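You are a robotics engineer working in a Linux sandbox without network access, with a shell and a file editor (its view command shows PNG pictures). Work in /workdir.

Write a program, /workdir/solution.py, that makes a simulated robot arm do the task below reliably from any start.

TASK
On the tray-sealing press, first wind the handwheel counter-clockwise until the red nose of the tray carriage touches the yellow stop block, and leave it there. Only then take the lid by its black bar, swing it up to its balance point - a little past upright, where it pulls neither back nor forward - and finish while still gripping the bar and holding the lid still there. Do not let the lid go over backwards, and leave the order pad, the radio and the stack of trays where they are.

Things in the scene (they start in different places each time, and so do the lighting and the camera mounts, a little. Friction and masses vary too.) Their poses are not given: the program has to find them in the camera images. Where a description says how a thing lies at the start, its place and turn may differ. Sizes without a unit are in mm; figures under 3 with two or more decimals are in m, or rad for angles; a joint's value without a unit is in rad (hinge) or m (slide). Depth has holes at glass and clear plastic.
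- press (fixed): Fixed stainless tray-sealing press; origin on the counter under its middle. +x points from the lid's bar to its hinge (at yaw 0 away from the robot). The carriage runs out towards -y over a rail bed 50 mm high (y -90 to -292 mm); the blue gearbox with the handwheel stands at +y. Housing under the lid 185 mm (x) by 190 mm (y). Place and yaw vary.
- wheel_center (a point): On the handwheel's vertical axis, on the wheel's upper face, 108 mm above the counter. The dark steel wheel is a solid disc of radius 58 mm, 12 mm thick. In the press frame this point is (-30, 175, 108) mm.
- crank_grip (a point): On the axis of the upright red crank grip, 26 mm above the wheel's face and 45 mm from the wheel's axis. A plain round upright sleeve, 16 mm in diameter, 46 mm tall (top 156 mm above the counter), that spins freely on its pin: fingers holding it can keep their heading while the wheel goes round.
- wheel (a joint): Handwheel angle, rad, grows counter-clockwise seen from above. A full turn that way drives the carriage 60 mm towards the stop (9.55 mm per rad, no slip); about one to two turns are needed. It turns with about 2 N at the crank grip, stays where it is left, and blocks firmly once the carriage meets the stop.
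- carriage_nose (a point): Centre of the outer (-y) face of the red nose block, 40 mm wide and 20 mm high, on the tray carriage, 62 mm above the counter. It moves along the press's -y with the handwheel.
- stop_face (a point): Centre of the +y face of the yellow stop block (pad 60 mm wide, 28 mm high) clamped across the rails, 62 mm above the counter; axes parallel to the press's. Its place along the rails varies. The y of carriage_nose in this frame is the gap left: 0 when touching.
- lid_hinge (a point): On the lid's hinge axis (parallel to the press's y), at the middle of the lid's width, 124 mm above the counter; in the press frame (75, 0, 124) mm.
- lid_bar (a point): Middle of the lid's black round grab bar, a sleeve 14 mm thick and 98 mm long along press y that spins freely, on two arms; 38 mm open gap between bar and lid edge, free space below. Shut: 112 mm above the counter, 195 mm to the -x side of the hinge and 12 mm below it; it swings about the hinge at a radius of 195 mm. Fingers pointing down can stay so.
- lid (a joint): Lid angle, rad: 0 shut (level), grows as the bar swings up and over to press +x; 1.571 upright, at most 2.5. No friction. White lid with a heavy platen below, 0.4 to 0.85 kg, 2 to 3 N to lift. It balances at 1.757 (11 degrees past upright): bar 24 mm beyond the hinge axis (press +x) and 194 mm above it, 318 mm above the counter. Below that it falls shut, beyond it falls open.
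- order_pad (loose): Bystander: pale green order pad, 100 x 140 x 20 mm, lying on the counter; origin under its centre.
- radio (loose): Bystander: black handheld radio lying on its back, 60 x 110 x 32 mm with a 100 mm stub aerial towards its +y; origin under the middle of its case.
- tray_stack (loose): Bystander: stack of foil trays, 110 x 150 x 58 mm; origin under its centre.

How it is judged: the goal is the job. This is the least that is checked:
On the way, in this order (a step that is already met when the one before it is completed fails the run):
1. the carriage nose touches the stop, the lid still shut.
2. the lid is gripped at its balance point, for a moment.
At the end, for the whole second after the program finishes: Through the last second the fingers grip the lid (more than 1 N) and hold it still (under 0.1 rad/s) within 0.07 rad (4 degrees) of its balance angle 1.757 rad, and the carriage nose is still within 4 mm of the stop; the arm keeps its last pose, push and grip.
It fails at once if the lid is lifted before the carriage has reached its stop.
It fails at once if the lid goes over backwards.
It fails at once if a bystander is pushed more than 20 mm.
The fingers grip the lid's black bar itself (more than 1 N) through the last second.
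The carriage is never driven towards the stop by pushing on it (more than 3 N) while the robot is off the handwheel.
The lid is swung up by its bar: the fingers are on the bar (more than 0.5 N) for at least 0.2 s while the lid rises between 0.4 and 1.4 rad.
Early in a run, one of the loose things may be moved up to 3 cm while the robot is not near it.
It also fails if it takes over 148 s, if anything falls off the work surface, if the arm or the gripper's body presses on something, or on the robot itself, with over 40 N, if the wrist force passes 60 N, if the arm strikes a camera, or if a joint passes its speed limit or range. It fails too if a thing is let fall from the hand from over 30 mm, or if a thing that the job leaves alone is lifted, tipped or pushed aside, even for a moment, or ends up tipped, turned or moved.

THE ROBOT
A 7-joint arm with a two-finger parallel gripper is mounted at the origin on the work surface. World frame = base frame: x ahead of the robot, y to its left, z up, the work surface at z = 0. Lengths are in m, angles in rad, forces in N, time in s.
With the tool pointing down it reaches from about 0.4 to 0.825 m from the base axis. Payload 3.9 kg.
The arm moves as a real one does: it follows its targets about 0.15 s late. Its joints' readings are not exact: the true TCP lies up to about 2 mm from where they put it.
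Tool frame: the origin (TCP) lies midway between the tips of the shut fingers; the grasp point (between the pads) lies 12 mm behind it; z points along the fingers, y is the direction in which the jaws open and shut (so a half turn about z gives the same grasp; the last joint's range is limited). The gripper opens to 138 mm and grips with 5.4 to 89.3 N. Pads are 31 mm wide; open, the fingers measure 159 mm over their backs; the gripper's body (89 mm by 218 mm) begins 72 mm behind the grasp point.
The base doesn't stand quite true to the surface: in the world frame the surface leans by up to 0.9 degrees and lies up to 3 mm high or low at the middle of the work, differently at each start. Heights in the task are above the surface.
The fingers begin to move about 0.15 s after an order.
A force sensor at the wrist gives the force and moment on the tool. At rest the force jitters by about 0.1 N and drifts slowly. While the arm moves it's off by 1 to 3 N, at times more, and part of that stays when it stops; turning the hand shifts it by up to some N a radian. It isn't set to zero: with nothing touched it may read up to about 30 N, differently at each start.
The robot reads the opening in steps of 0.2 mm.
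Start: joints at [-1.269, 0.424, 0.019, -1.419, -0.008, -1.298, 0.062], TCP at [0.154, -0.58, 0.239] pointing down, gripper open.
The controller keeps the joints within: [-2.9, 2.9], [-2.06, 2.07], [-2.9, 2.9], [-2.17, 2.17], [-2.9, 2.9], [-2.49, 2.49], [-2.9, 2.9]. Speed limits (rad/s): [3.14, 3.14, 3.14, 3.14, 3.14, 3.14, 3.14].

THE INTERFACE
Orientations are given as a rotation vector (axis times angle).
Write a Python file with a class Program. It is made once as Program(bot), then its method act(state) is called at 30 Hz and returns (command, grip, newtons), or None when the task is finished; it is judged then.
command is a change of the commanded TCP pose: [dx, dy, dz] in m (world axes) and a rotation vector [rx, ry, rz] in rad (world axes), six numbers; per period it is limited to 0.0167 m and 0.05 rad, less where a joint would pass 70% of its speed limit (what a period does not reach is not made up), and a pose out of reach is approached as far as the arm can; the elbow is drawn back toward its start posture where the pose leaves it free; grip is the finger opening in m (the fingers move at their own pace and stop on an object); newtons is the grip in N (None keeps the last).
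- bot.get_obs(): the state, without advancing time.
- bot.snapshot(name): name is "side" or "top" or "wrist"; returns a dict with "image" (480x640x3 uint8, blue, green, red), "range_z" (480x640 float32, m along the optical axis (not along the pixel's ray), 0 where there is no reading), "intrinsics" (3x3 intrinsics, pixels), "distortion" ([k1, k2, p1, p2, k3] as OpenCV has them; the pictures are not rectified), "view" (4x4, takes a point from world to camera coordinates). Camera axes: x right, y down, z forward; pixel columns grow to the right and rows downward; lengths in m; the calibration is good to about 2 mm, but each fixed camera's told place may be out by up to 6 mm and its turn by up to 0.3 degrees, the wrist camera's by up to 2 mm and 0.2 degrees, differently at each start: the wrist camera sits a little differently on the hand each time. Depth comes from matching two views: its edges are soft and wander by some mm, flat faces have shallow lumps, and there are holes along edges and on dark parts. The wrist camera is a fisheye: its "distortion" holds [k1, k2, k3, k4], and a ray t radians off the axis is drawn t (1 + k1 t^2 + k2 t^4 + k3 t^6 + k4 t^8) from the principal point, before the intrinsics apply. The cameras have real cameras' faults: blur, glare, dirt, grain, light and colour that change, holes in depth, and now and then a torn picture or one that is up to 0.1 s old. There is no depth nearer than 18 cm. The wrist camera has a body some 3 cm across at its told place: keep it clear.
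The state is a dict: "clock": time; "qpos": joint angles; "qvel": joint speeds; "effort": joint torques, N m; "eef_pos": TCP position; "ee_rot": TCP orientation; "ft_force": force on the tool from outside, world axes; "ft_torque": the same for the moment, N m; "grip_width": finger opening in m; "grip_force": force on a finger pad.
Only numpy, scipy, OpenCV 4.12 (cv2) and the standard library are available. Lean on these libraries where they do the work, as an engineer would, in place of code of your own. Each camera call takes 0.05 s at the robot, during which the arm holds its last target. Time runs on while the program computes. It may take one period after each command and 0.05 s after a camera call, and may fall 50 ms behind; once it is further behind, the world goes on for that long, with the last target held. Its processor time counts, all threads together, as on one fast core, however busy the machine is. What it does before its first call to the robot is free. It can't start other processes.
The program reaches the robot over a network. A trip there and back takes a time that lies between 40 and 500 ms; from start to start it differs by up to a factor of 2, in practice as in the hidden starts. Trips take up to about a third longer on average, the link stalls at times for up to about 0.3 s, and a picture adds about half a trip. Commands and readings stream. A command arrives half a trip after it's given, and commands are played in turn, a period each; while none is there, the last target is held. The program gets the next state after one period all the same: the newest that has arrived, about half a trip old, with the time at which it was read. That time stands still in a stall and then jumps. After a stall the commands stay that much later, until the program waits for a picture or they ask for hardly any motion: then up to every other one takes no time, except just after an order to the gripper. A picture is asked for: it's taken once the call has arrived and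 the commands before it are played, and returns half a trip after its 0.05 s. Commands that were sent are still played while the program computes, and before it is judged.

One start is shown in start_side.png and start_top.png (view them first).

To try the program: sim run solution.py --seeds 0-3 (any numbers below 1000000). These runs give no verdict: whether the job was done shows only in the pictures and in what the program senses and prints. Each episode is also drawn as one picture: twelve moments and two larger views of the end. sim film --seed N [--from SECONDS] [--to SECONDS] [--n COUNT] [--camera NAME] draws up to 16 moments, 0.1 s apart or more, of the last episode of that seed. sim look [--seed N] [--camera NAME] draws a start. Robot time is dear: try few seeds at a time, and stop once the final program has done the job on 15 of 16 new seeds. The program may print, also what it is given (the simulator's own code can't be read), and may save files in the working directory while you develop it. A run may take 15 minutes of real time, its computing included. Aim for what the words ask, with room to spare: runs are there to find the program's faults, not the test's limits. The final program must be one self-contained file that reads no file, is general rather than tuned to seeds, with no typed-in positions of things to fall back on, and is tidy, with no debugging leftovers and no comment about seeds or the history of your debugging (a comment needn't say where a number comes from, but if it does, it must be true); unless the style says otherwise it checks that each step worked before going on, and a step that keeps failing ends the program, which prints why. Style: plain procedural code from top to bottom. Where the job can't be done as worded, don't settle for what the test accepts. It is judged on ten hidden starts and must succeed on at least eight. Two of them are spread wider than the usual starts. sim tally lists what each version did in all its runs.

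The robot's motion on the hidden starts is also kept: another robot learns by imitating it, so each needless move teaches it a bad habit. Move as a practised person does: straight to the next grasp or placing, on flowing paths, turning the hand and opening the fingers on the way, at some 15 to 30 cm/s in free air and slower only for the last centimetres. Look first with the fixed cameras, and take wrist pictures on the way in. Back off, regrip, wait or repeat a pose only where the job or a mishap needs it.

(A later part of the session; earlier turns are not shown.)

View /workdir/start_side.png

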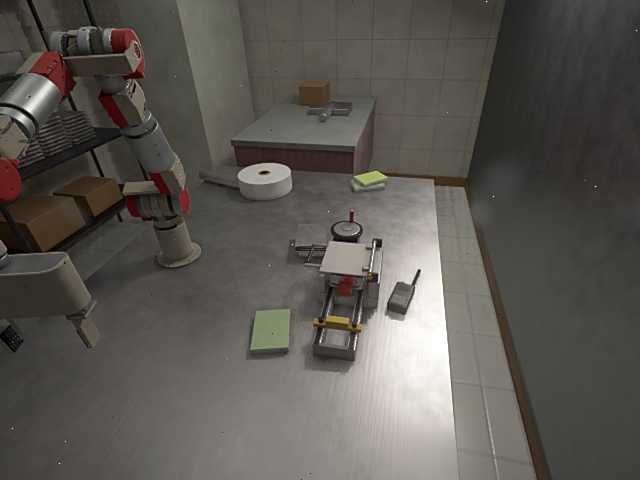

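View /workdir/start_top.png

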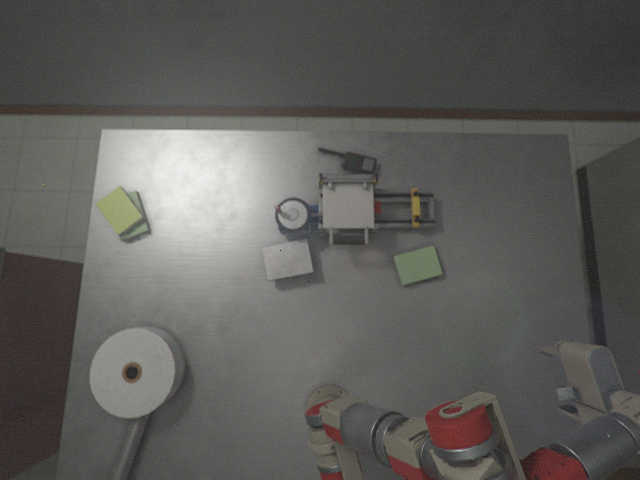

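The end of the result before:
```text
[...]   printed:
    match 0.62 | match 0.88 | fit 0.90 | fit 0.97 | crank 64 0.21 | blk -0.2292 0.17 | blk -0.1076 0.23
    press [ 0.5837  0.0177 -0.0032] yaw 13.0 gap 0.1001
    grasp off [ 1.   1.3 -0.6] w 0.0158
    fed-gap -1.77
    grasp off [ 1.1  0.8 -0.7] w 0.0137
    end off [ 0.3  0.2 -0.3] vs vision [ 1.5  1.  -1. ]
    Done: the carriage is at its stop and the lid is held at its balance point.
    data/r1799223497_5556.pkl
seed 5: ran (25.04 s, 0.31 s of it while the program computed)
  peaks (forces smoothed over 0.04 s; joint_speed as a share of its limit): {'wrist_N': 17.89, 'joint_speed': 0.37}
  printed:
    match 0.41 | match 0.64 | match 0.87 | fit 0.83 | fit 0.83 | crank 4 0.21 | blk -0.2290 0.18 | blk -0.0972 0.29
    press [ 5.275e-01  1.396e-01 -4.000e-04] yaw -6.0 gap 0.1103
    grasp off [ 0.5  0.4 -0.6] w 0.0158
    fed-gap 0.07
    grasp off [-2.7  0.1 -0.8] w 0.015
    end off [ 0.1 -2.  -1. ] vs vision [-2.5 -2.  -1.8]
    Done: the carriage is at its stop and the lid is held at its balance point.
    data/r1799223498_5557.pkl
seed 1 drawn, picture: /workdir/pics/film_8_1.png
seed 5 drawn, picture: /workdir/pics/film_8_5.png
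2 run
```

```bash
cd /workdir; python3 plot.py
```

View /workdir/m.png

View /workdir/pics/film_8_5.png

```text
['data/r1799223497_5556.pkl', 'data/r1799223498_5557.pkl']
```

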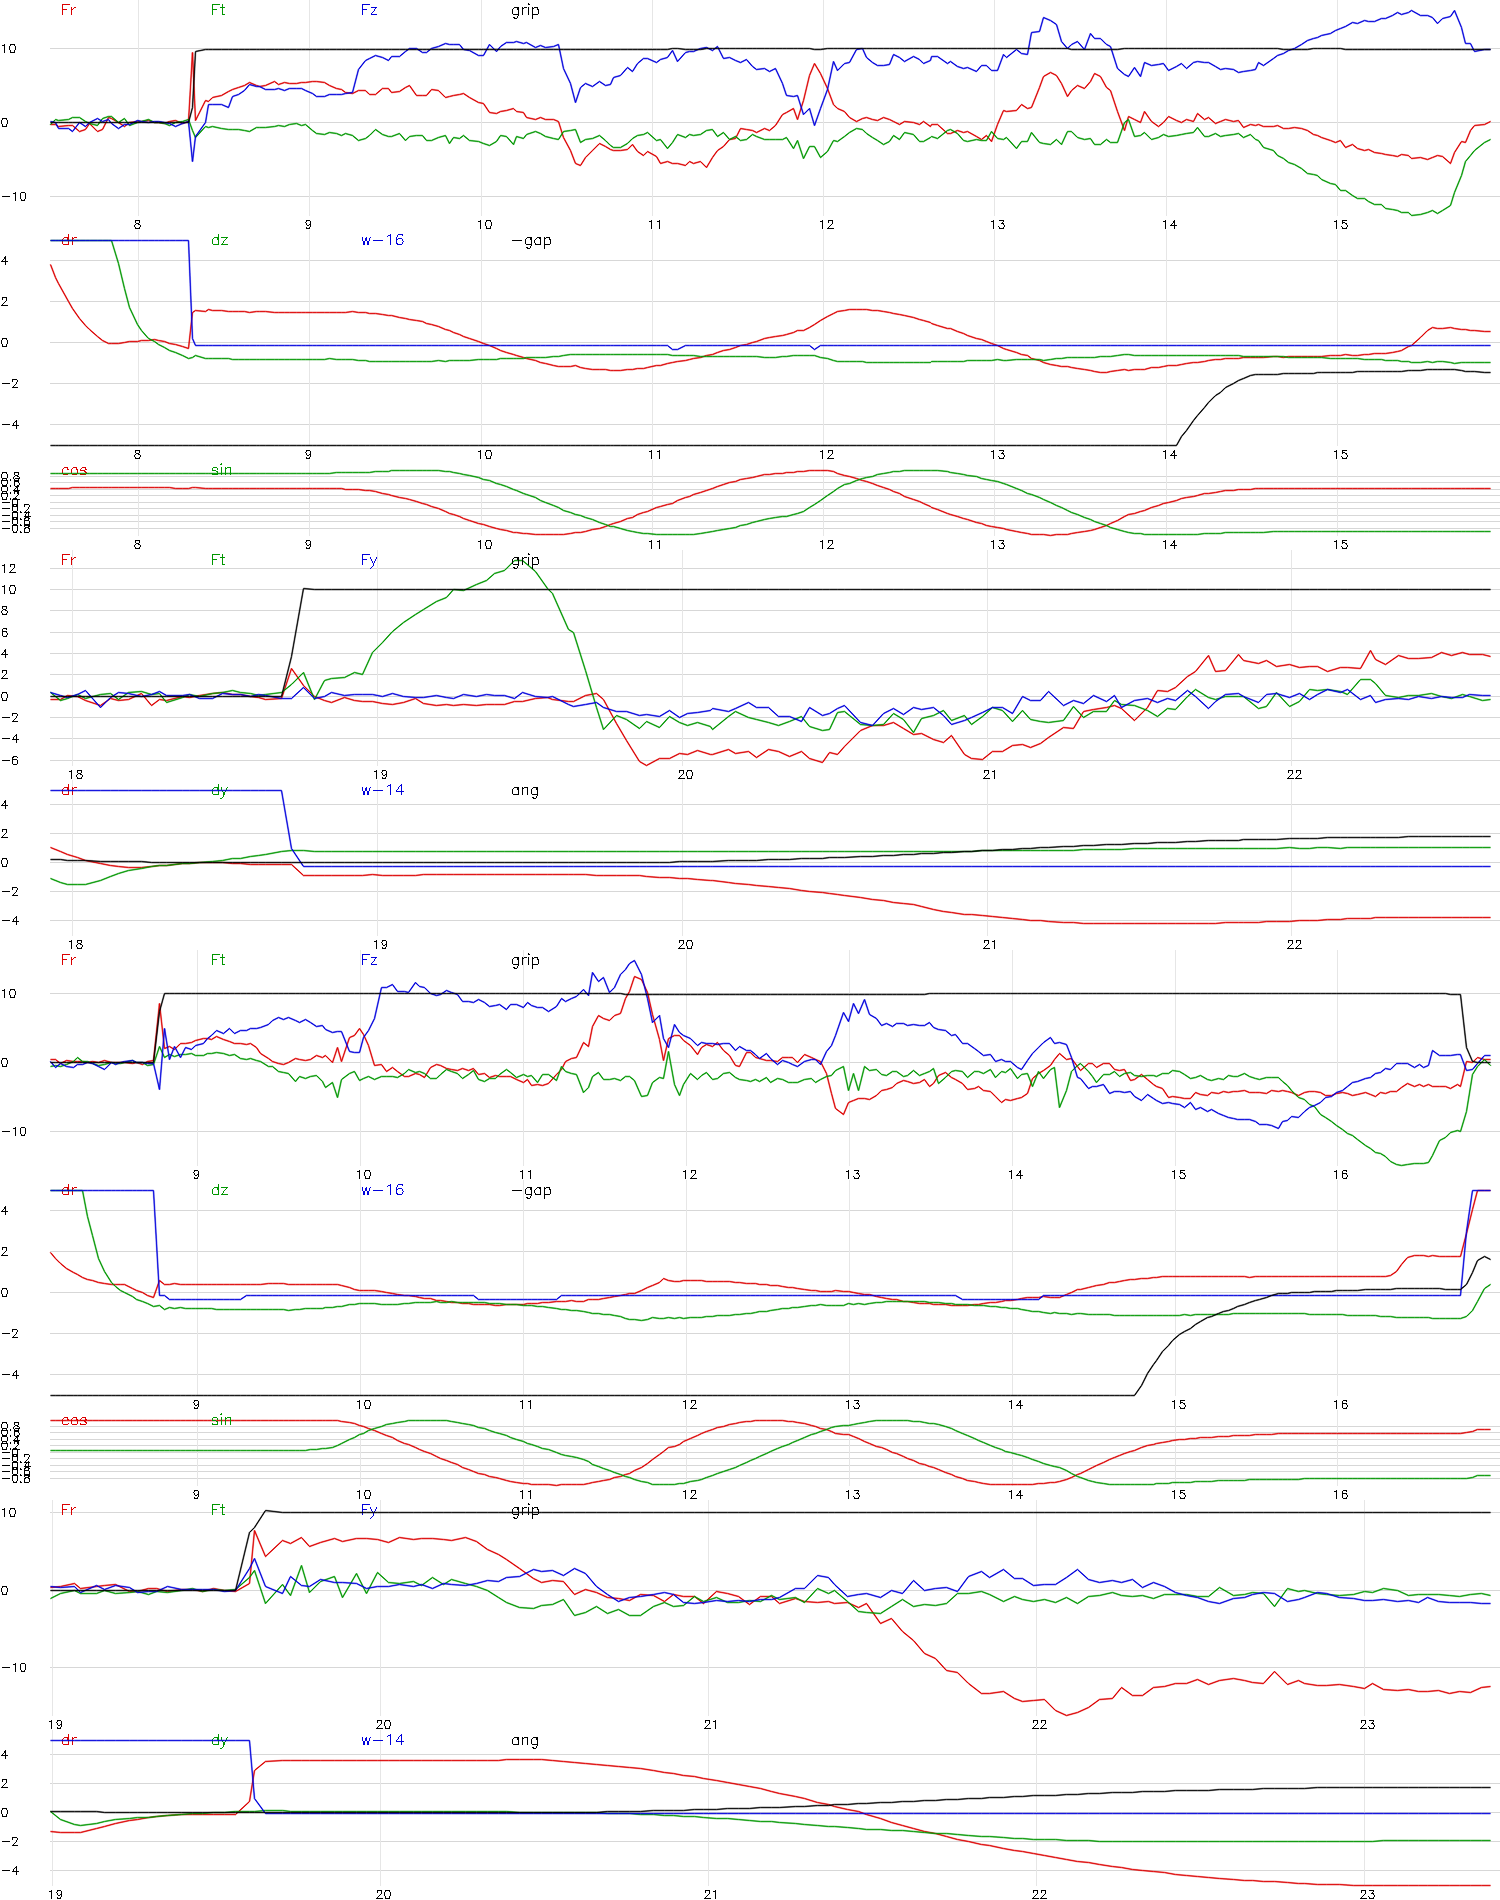

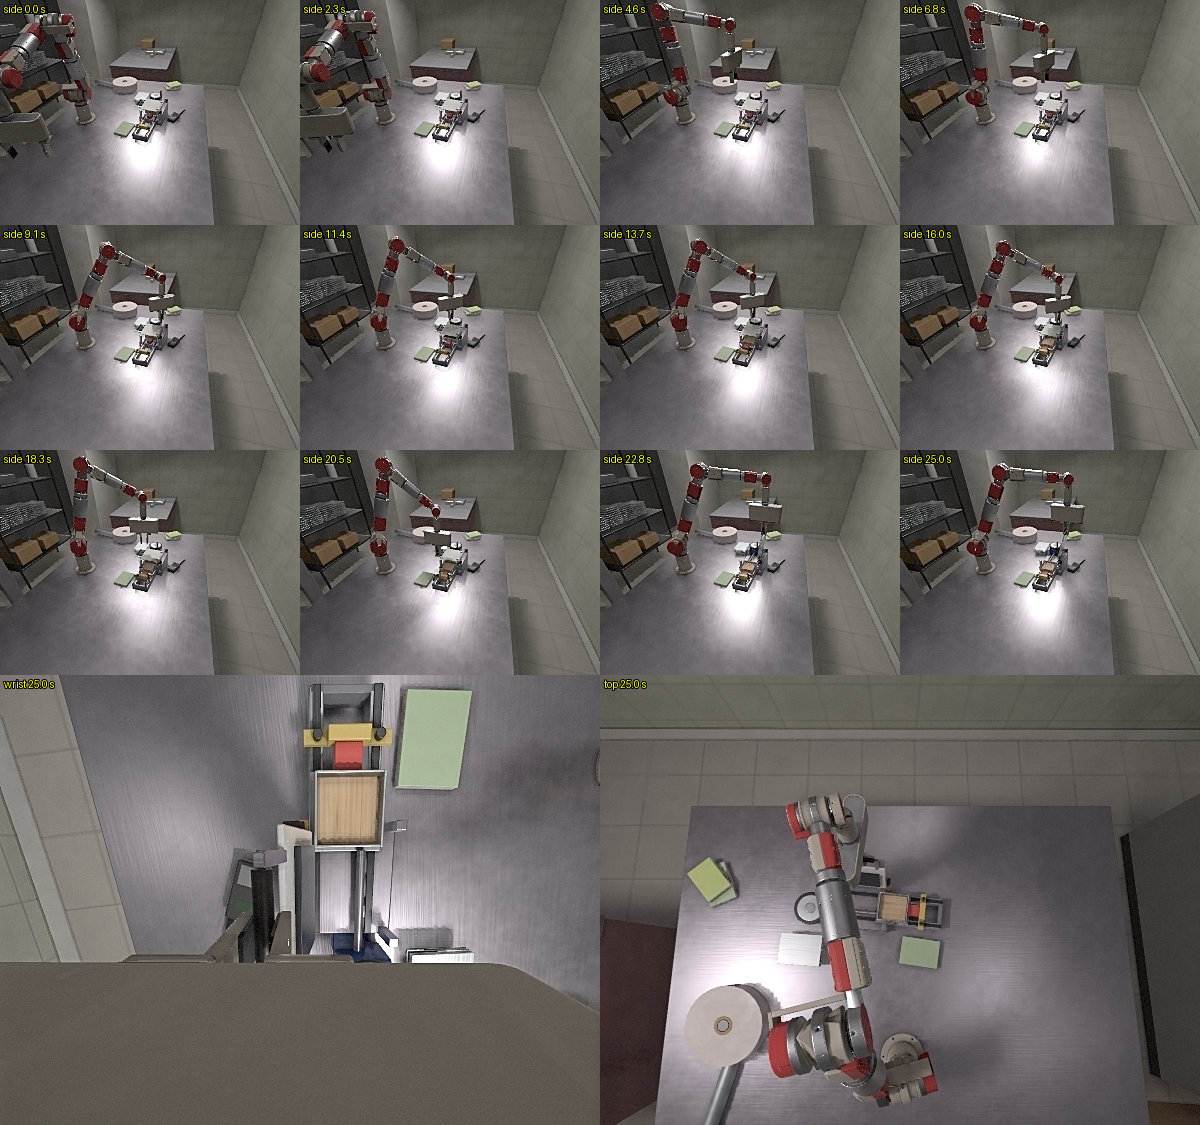

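```bash
cd /workdir; cat > t4.py <<'E'
import pickle,glob,sys,numpy as np
np.set_printoptions(precision=1,suppress=True,linewidth=200)
for f in sorted(glob.glob('data/r*.pkl'))[-2:]:
    log,pics,info=pickle.load(open(f,'rb')); P=info['press']; R=P[:3,:3]
    q=np.array([l[1]['qpos'] for l in log]); print(np.round(q.min(0),2).tolist(),np.round(q.max(0),2).tolist())
    ph=[l[0] for l in log]; i0=ph.index('open')
    for i in list(range(ph.index('close')-9,ph.index('close')+24,3))+list(range(i0-12,ph.index('close2')+24,3)):
        p,st,c=log[i]
        print(i,p,round(st['clock'],2),(c-P[:3,3])@R*1e3,(st['eef_pos']-P[:3,3])@R*1e3,(st['ft_force']-info['zero'])@R,round(st['grip_width']*1e3,1))
E
python3 t4.py
```

```text
[-1.27, 0.06, -0.22, -1.92, -0.07, -1.56, -0.14] [0.47, 0.6, 0.4, -1.0, 0.1, -0.86, 1.46]
169 look 7.18 [-10.  215.3 127.9] [-12.1 213.7 199.7] [-1.1  0.6 -1.5] 49.9
172 look 7.28 [ -9.9 215.3 124.9] [ -7.8 221.1 188.9] [ 0.7 -0.2  0.1] 49.9
175 look 7.38 [ -9.9 215.3 124. ] [ -8.2 221.5 176.5] [-1.   0.3 -0.2] 49.9
178 close 7.48 [ -9.9 215.3 124. ] [ -8.6 218.9 162.8] [ 0.1 -0.3  0.2] 49.9
181 close 7.59 [ -9.9 215.3 124. ] [ -9.1 217.1 150.2] [-0.6 -0.1 -0.9] 49.9
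184 close 7.69 [ -9.9 215.3 124. ] [ -9.3 215.9 140.3] [-0.6 -0.8 -0.5] 49.9
187 close 7.79 [ -9.9 215.3 124. ] [ -9.3 215.  132.6] [-0.9 -0.5  0.2] 49.9
190 close 7.88 [ -9.9 215.3 124. ] [ -9.4 214.9 127.8] [ 0.   0.1 -0.8] 49.9
193 close 7.99 [ -9.9 215.3 124. ] [ -9.5 215.1 124.9] [0.1 0.1 0.2] 49.9
196 close 8.09 [ -9.9 215.3 124. ] [ -9.5 215.2 124. ] [-0.  -0.   0.1] 49.9
199 close 8.18 [ -9.9 215.3 124. ] [ -9.9 215.2 123.6] [ 0.3 -0.1 -0.2] 47.0
398 wind 14.82 [  1.8 143.3 124. ] [-11.1 134.9 123.3] [-6.7 -1.9 11.1] 15.8
401 wind 14.91 [  2.2 143.7 124. ] [-11.1 134.9 123.3] [-7.9 -1.4 11.9] 15.8
404 wind 15.02 [ -2.6 139.7 124. ] [-11.  134.9 123.2] [-9.3 -1.8 12.8] 15.8
407 wind 15.12 [ -9.9 135.4 124. ] [-10.9 134.9 123.2] [-10.8  -1.2  13.4] 15.8
410 open 15.22 [-11.1 134.8 124. ] [-10.8 134.9 123.2] [-11.8  -1.1  13.7] 15.8
413 open 15.32 [-11.1 134.8 124. ] [-10.7 134.9 123.1] [-12.5  -1.1  14.5] 15.8
416 toBar 15.42 [-11.1 134.8 124. ] [-10.5 134.7 123.1] [-12.9  -1.3  15. ] 15.8
419 toBar 15.53 [-11.1 134.9 126.1] [ -9.9 134.1 123.1] [-13.2  -0.9  14.5] 15.8
422 toBar 15.62 [-11.2 134.9 133.1] [ -9.8 134.  123.1] [-12.8  -1.2  14.2] 15.8
425 toBar 15.72 [-11.3 135.  144.8] [-10.1 133.9 123. ] [-7.6 -0.8 13. ] 15.8
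428 toBar 15.8 [-11.5 135.  158.7] [-10.4 133.9 123. ] [-3.5 -1.3  9.6] 15.8
431 toBar 15.93 [-11.8 134.9 171.4] [-10.1 134.4 122.1] [ 0.2 -1.1  0.1] 18.8
434 toBar 16.02 [-13.6 132.9 180. ] [ -9.8 138.7 120.5] [-0.2 -1.8  0.3] 34.1
437 toBar 16.12 [-17.8 127.7 183.3] [-10.1 143.2 121. ] [-0.9  3.7 -1.5] 37.6
440 toBar 16.23 [-25.  118.9 183.1] [-11.  138.5 124.6] [ 0.1  0.5 -0.7] 37.9
443 toBar 16.32 [-35.  106.5 182.5] [-16.  134.3 130.9] [ 0.1  0.4 -1.4] 37.9
446 toBar 16.43 [-47.3  91.4 181.7] [-16.3 131.5 143.8] [ 0.2 -1.8 -0.5] 37.9
449 toBar 16.52 [-61.   74.4 180.8] [-12.2 133.1 158.6] [-0.6 -0.1 -1.1] 37.9
452 toBar 16.62 [-75.1  57.  179.9] [-11.7 134.8 171.1] [-0.  -0.1  0.7] 37.9
455 toBar 16.72 [-88.6  40.4 178.2] [-13.8 135.9 178.4] [0.2 0.6 0.3] 37.9
458 toBar 16.82 [-100.4   25.8  174.5] [-16.6 130.6 183.6] [-0.2  1.4 -0.8] 37.9
461 toBar 16.93 [-109.7   14.2  168.4] [-22.9 118.6 185.6] [1.  0.  0.6] 37.9
464 toBar 17.02 [-116.     6.2  159.9] [-32.4 106.7 185.1] [0.8 0.4 0.2] 37.9
467 toBar 17.12 [-119.4    1.8  149.5] [-43.9  91.3 184.5] [ 0.4  0.3 -0.7] 37.9
470 toBar 17.23 [-120.4    0.3  138.1] [-58.5  72.9 183.7] [ 0.3  0.3 -2.4] 37.9
473 toBar 17.3 [-120.4    0.2  126.7] [-68.9  59.7 183.1] [ 0.3 -0.9 -0.8] 37.9
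476 toBar 17.42 [-120.2    0.1  116.2] [-84.6  40.3 181. ] [-0.9 -1.  -0.9] 37.9
479 toBar 17.52 [-120.1    0.1  107.7] [-98.7  24.6 176.8] [ 0.4 -0.2  0.3] 37.9
482 toBar 17.62 [-120.1    0.   101.6] [-108.2   11.6  170.3] [-1.1 -0.   0.6] 37.9
485 toBar 17.73 [-120.     0.    98.2] [-115.1    1.7  162.5] [-0.4 -0.1  0.1] 37.9
488 toBar 17.82 [-120.     0.    97.1] [-117.4    0.2  151.9] [ 0.4  0.1 -0.6] 37.9
491 close2 17.93 [-120.   -0.   97.] [-119.5   -1.1  139.5] [ 0.   0.1 -0.2] 37.9
494 close2 18.02 [-120.   -0.   97.] [-120.1   -1.5  128.1] [-0.4 -0.1 -0.3] 37.9
497 close2 18.12 [-120.   -0.   97.] [-120.1   -1.   116.1] [-0.2 -0.3 -0.2] 37.9
500 close2 18.23 [-120.   -0.   97.] [-120.    -0.4  107.5] [-0.6 -0.3 -0. ] 37.9
503 close2 18.31 [-120.   -0.   97.] [-120.    -0.2  102.3] [ 0.1 -0.1 -1. ] 37.9
506 close2 18.42 [-120.   -0.   97.] [-119.9   -0.    98.5] [-0.5 -0.4 -0.4] 37.9
509 close2 18.52 [-120.   -0.   97.] [-119.8    0.2   97. ] [-0.5 -0.   0. ] 37.9
512 close2 18.61 [-120.   -0.   97.] [-119.7    0.5   96.7] [-0.2 -0.1 -0.3] 36.9
[-1.26, -0.13, -0.2, -2.02, -0.11, -1.48, 0.02] [0.66, 0.59, 0.48, -1.17, 0.09, -0.82, 2.06]
178 look 7.8 [ 14.9 177.8 127.5] [ 15.6 177.5 176.2] [-0.2  0.2  0.4] 49.9
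181 look 7.9 [ 14.9 177.8 124.8] [ 19.  179.7 166.8] [1.4 0.7 0.9] 49.9
184 look 7.98 [ 14.9 177.7 124. ] [ 18.  179.  156.2] [-0.1 -0.1 -0.5] 49.9
187 close 8.09 [ 14.9 177.7 124. ] [ 16.8 178.5 144.2] [ 0.5 -0.5  0.3] 49.9
190 close 8.19 [ 14.9 177.7 124. ] [ 16.1 178.2 135.3] [ 0.3 -0.3 -0.5] 49.9
193 close 8.29 [ 14.9 177.7 124. ] [ 15.6 178.  129.1] [ 0.2  0.1 -0.2] 49.9
196 close 8.39 [ 14.9 177.7 124. ] [ 15.4 178.  125.7] [ 0.1 -0.4 -0.5] 49.9
199 close 8.49 [ 14.9 177.7 124. ] [ 15.3 178.  124.3] [ 0.  -0.1 -0.2] 49.9
202 close 8.6 [ 14.9 177.7 124. ] [ 15.1 177.9 123.8] [-0.2  0.3  0.3] 49.6
205 close 8.69 [ 14.9 177.7 124. ] [ 14.8 177.7 123.4] [ 0.2 -0.4 -0.1] 33.2
208 wind 8.79 [ 14.9 178.1 124. ] [ 15.3 178.  123.2] [2.  0.8 4.9] 15.8
420 wind 15.86 [  3.  143.4 124. ] [ -3.4 137.8 122.9] [-7.6 -0.4 -6.2] 15.8
423 wind 15.96 [  3.5 143.9 124. ] [ -3.3 137.8 122.9] [-9.7 -1.1 -5. ] 15.8
426 wind 16.06 [  1.  141.4 124. ] [ -3.2 137.9 122.9] [-11.   -2.4  -3.4] 15.8
429 wind 16.17 [ -2.8 138.3 124. ] [ -3.  138.  122.9] [-12.3  -3.5  -2.2] 15.8
432 open 16.26 [ -3.3 137.9 124. ] [ -2.9 138.1 122.8] [-13.3  -4.3  -1.4] 15.8
435 open 16.36 [ -3.3 137.9 124. ] [ -2.7 138.  122.8] [-14.4  -5.4  -0.2] 15.8
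438 toBar 16.47 [ -3.3 137.9 124. ] [ -2.1 137.4 122.8] [-13.8  -6.   -0.7] 15.8
441 toBar 16.56 [ -3.3 137.9 126.1] [ -2.1 137.4 122.8] [-13.6  -6.2  -0.3] 15.8
444 toBar 16.66 [ -3.3 137.9 133.1] [ -2.3 137.3 122.7] [-10.8  -3.7   1. ] 15.8
447 toBar 16.75 [ -3.3 138.  144.8] [ -2.4 137.3 122.8] [-10.1  -3.    1.3] 15.8
450 toBar 16.86 [ -3.3 138.  158.7] [  5.3 139.2 123.6] [ 0.1 -1.  -0.1] 31.3
453 toBar 16.96 [ -3.5 137.9 171.4] [  5.6 138.3 124.4] [-0.1 -0.3  0.1] 37.2
456 toBar 17.06 [ -5.2 135.9 180. ] [  2.6 137.2 126. ] [ 0.2 -0.2 -0.2] 37.9
459 toBar 17.16 [ -9.5 130.9 183.3] [ -0.8 136.8 130.8] [ 2.   0.1 -0. ] 37.9
462 toBar 17.26 [-16.8 122.3 183.2] [ -7.3 134.9 139.6] [-1.4 -1.3  1.6] 37.9
465 toBar 17.36 [-27.1 110.1 182.6] [ -4.7 136.3 153.9] [-0.3 -1.   1.6] 37.9
468 toBar 17.45 [-39.8  95.1 181.8] [ -2.5 138.  166.6] [0.2 0.3 1.1] 37.9
471 toBar 17.56 [-54.1  78.2 181. ] [ -5.1 137.1 176.9] [-0.3 -0.4  1.8] 37.9
474 toBar 17.67 [-68.9  60.7 180.1] [ -7.4 134.1 184.1] [-0.9 -0.1  1. ] 37.9
477 toBar 17.77 [-83.2  43.8 178.7] [-13.7 125.6 185.7] [-0.3  1.  -1.6] 37.9
480 toBar 17.86 [-96.   28.7 175.7] [-22.2 115.3 185.4] [-0.2 -1.5 -1.1] 37.9
483 toBar 17.96 [-106.3   16.5  170.2] [-34.2 101.1 185. ] [-0.2 -0.4 -1.5] 37.9
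486 toBar 18.06 [-113.7    7.7  162.3] [-47.7  84.8 184.4] [0.8 0.8 0.9] 37.9
489 toBar 18.17 [-118.1    2.5  152.3] [-63.3  66.1 183.7] [-0.2 -0.6  1.5] 37.9
492 toBar 18.26 [-119.8    0.4  141.1] [-76.6  50.4 182.7] [-1.5  0.3  0.2] 37.9
495 toBar 18.36 [-120.     0.1  129.7] [-91.3  34.  180. ] [-2.2  0.2  0.6] 37.9
498 toBar 18.46 [-120.     0.1  118.9] [-101.6   21.5  175.1] [ 0.7 -0.6  1.3] 37.9
501 toBar 18.56 [-120.     0.1  109.7] [-109.6   12.   167.7] [ 1.  -0.3 -0.6] 37.9
504 toBar 18.66 [-120.    0.  103.] [-114.4    6.2  158.2] [ 0.2 -0.9 -1.2] 37.9
507 toBar 18.77 [-120.     0.    98.9] [-117.2    3.6  147.2] [ 1.1 -0.7  1. ] 37.9
510 toBar 18.86 [-120.     0.    97.2] [-118.6    2.2  135.4] [-1.   0.4  0.1] 37.9
513 toBar 18.96 [-120.    0.   97.] [-118.9    0.6  123.3] [-0.1  1.1 -0.5] 37.9
516 close2 19.07 [-120.    0.   97.] [-119.    -0.9  112.2] [-0.6  0.1  0.1] 37.9
519 close2 19.16 [-120.    0.   97.] [-119.3   -0.6  105.1] [-0.4 -0.3 -0. ] 37.9
522 close2 19.26 [-120.    0.   97.] [-119.6   -0.4  100.1] [ 0.5 -0.7 -0.1] 37.9
525 close2 19.35 [-120.    0.   97.] [-119.7   -0.2   97.8] [ 0.4  0.1 -0.2] 37.9
528 close2 19.46 [-120.    0.   97.] [-119.7   -0.    96.9] [ 0.4 -0.2 -0.1] 37.9
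531 close2 19.56 [-120.    0.   97.] [-119.7    0.1   96.7] [ 0.4 -0.4  0.2] 28.7
534 swing 19.65 [-120.    0.   97.] [-123.2    0.1   95.7] [-4.   0.2 -2.1] 13.9
537 swing 19.76 [-120.2    0.    97.4] [-123.3    0.1   95.6] [-6.8  0.3  2.6] 13.9
```

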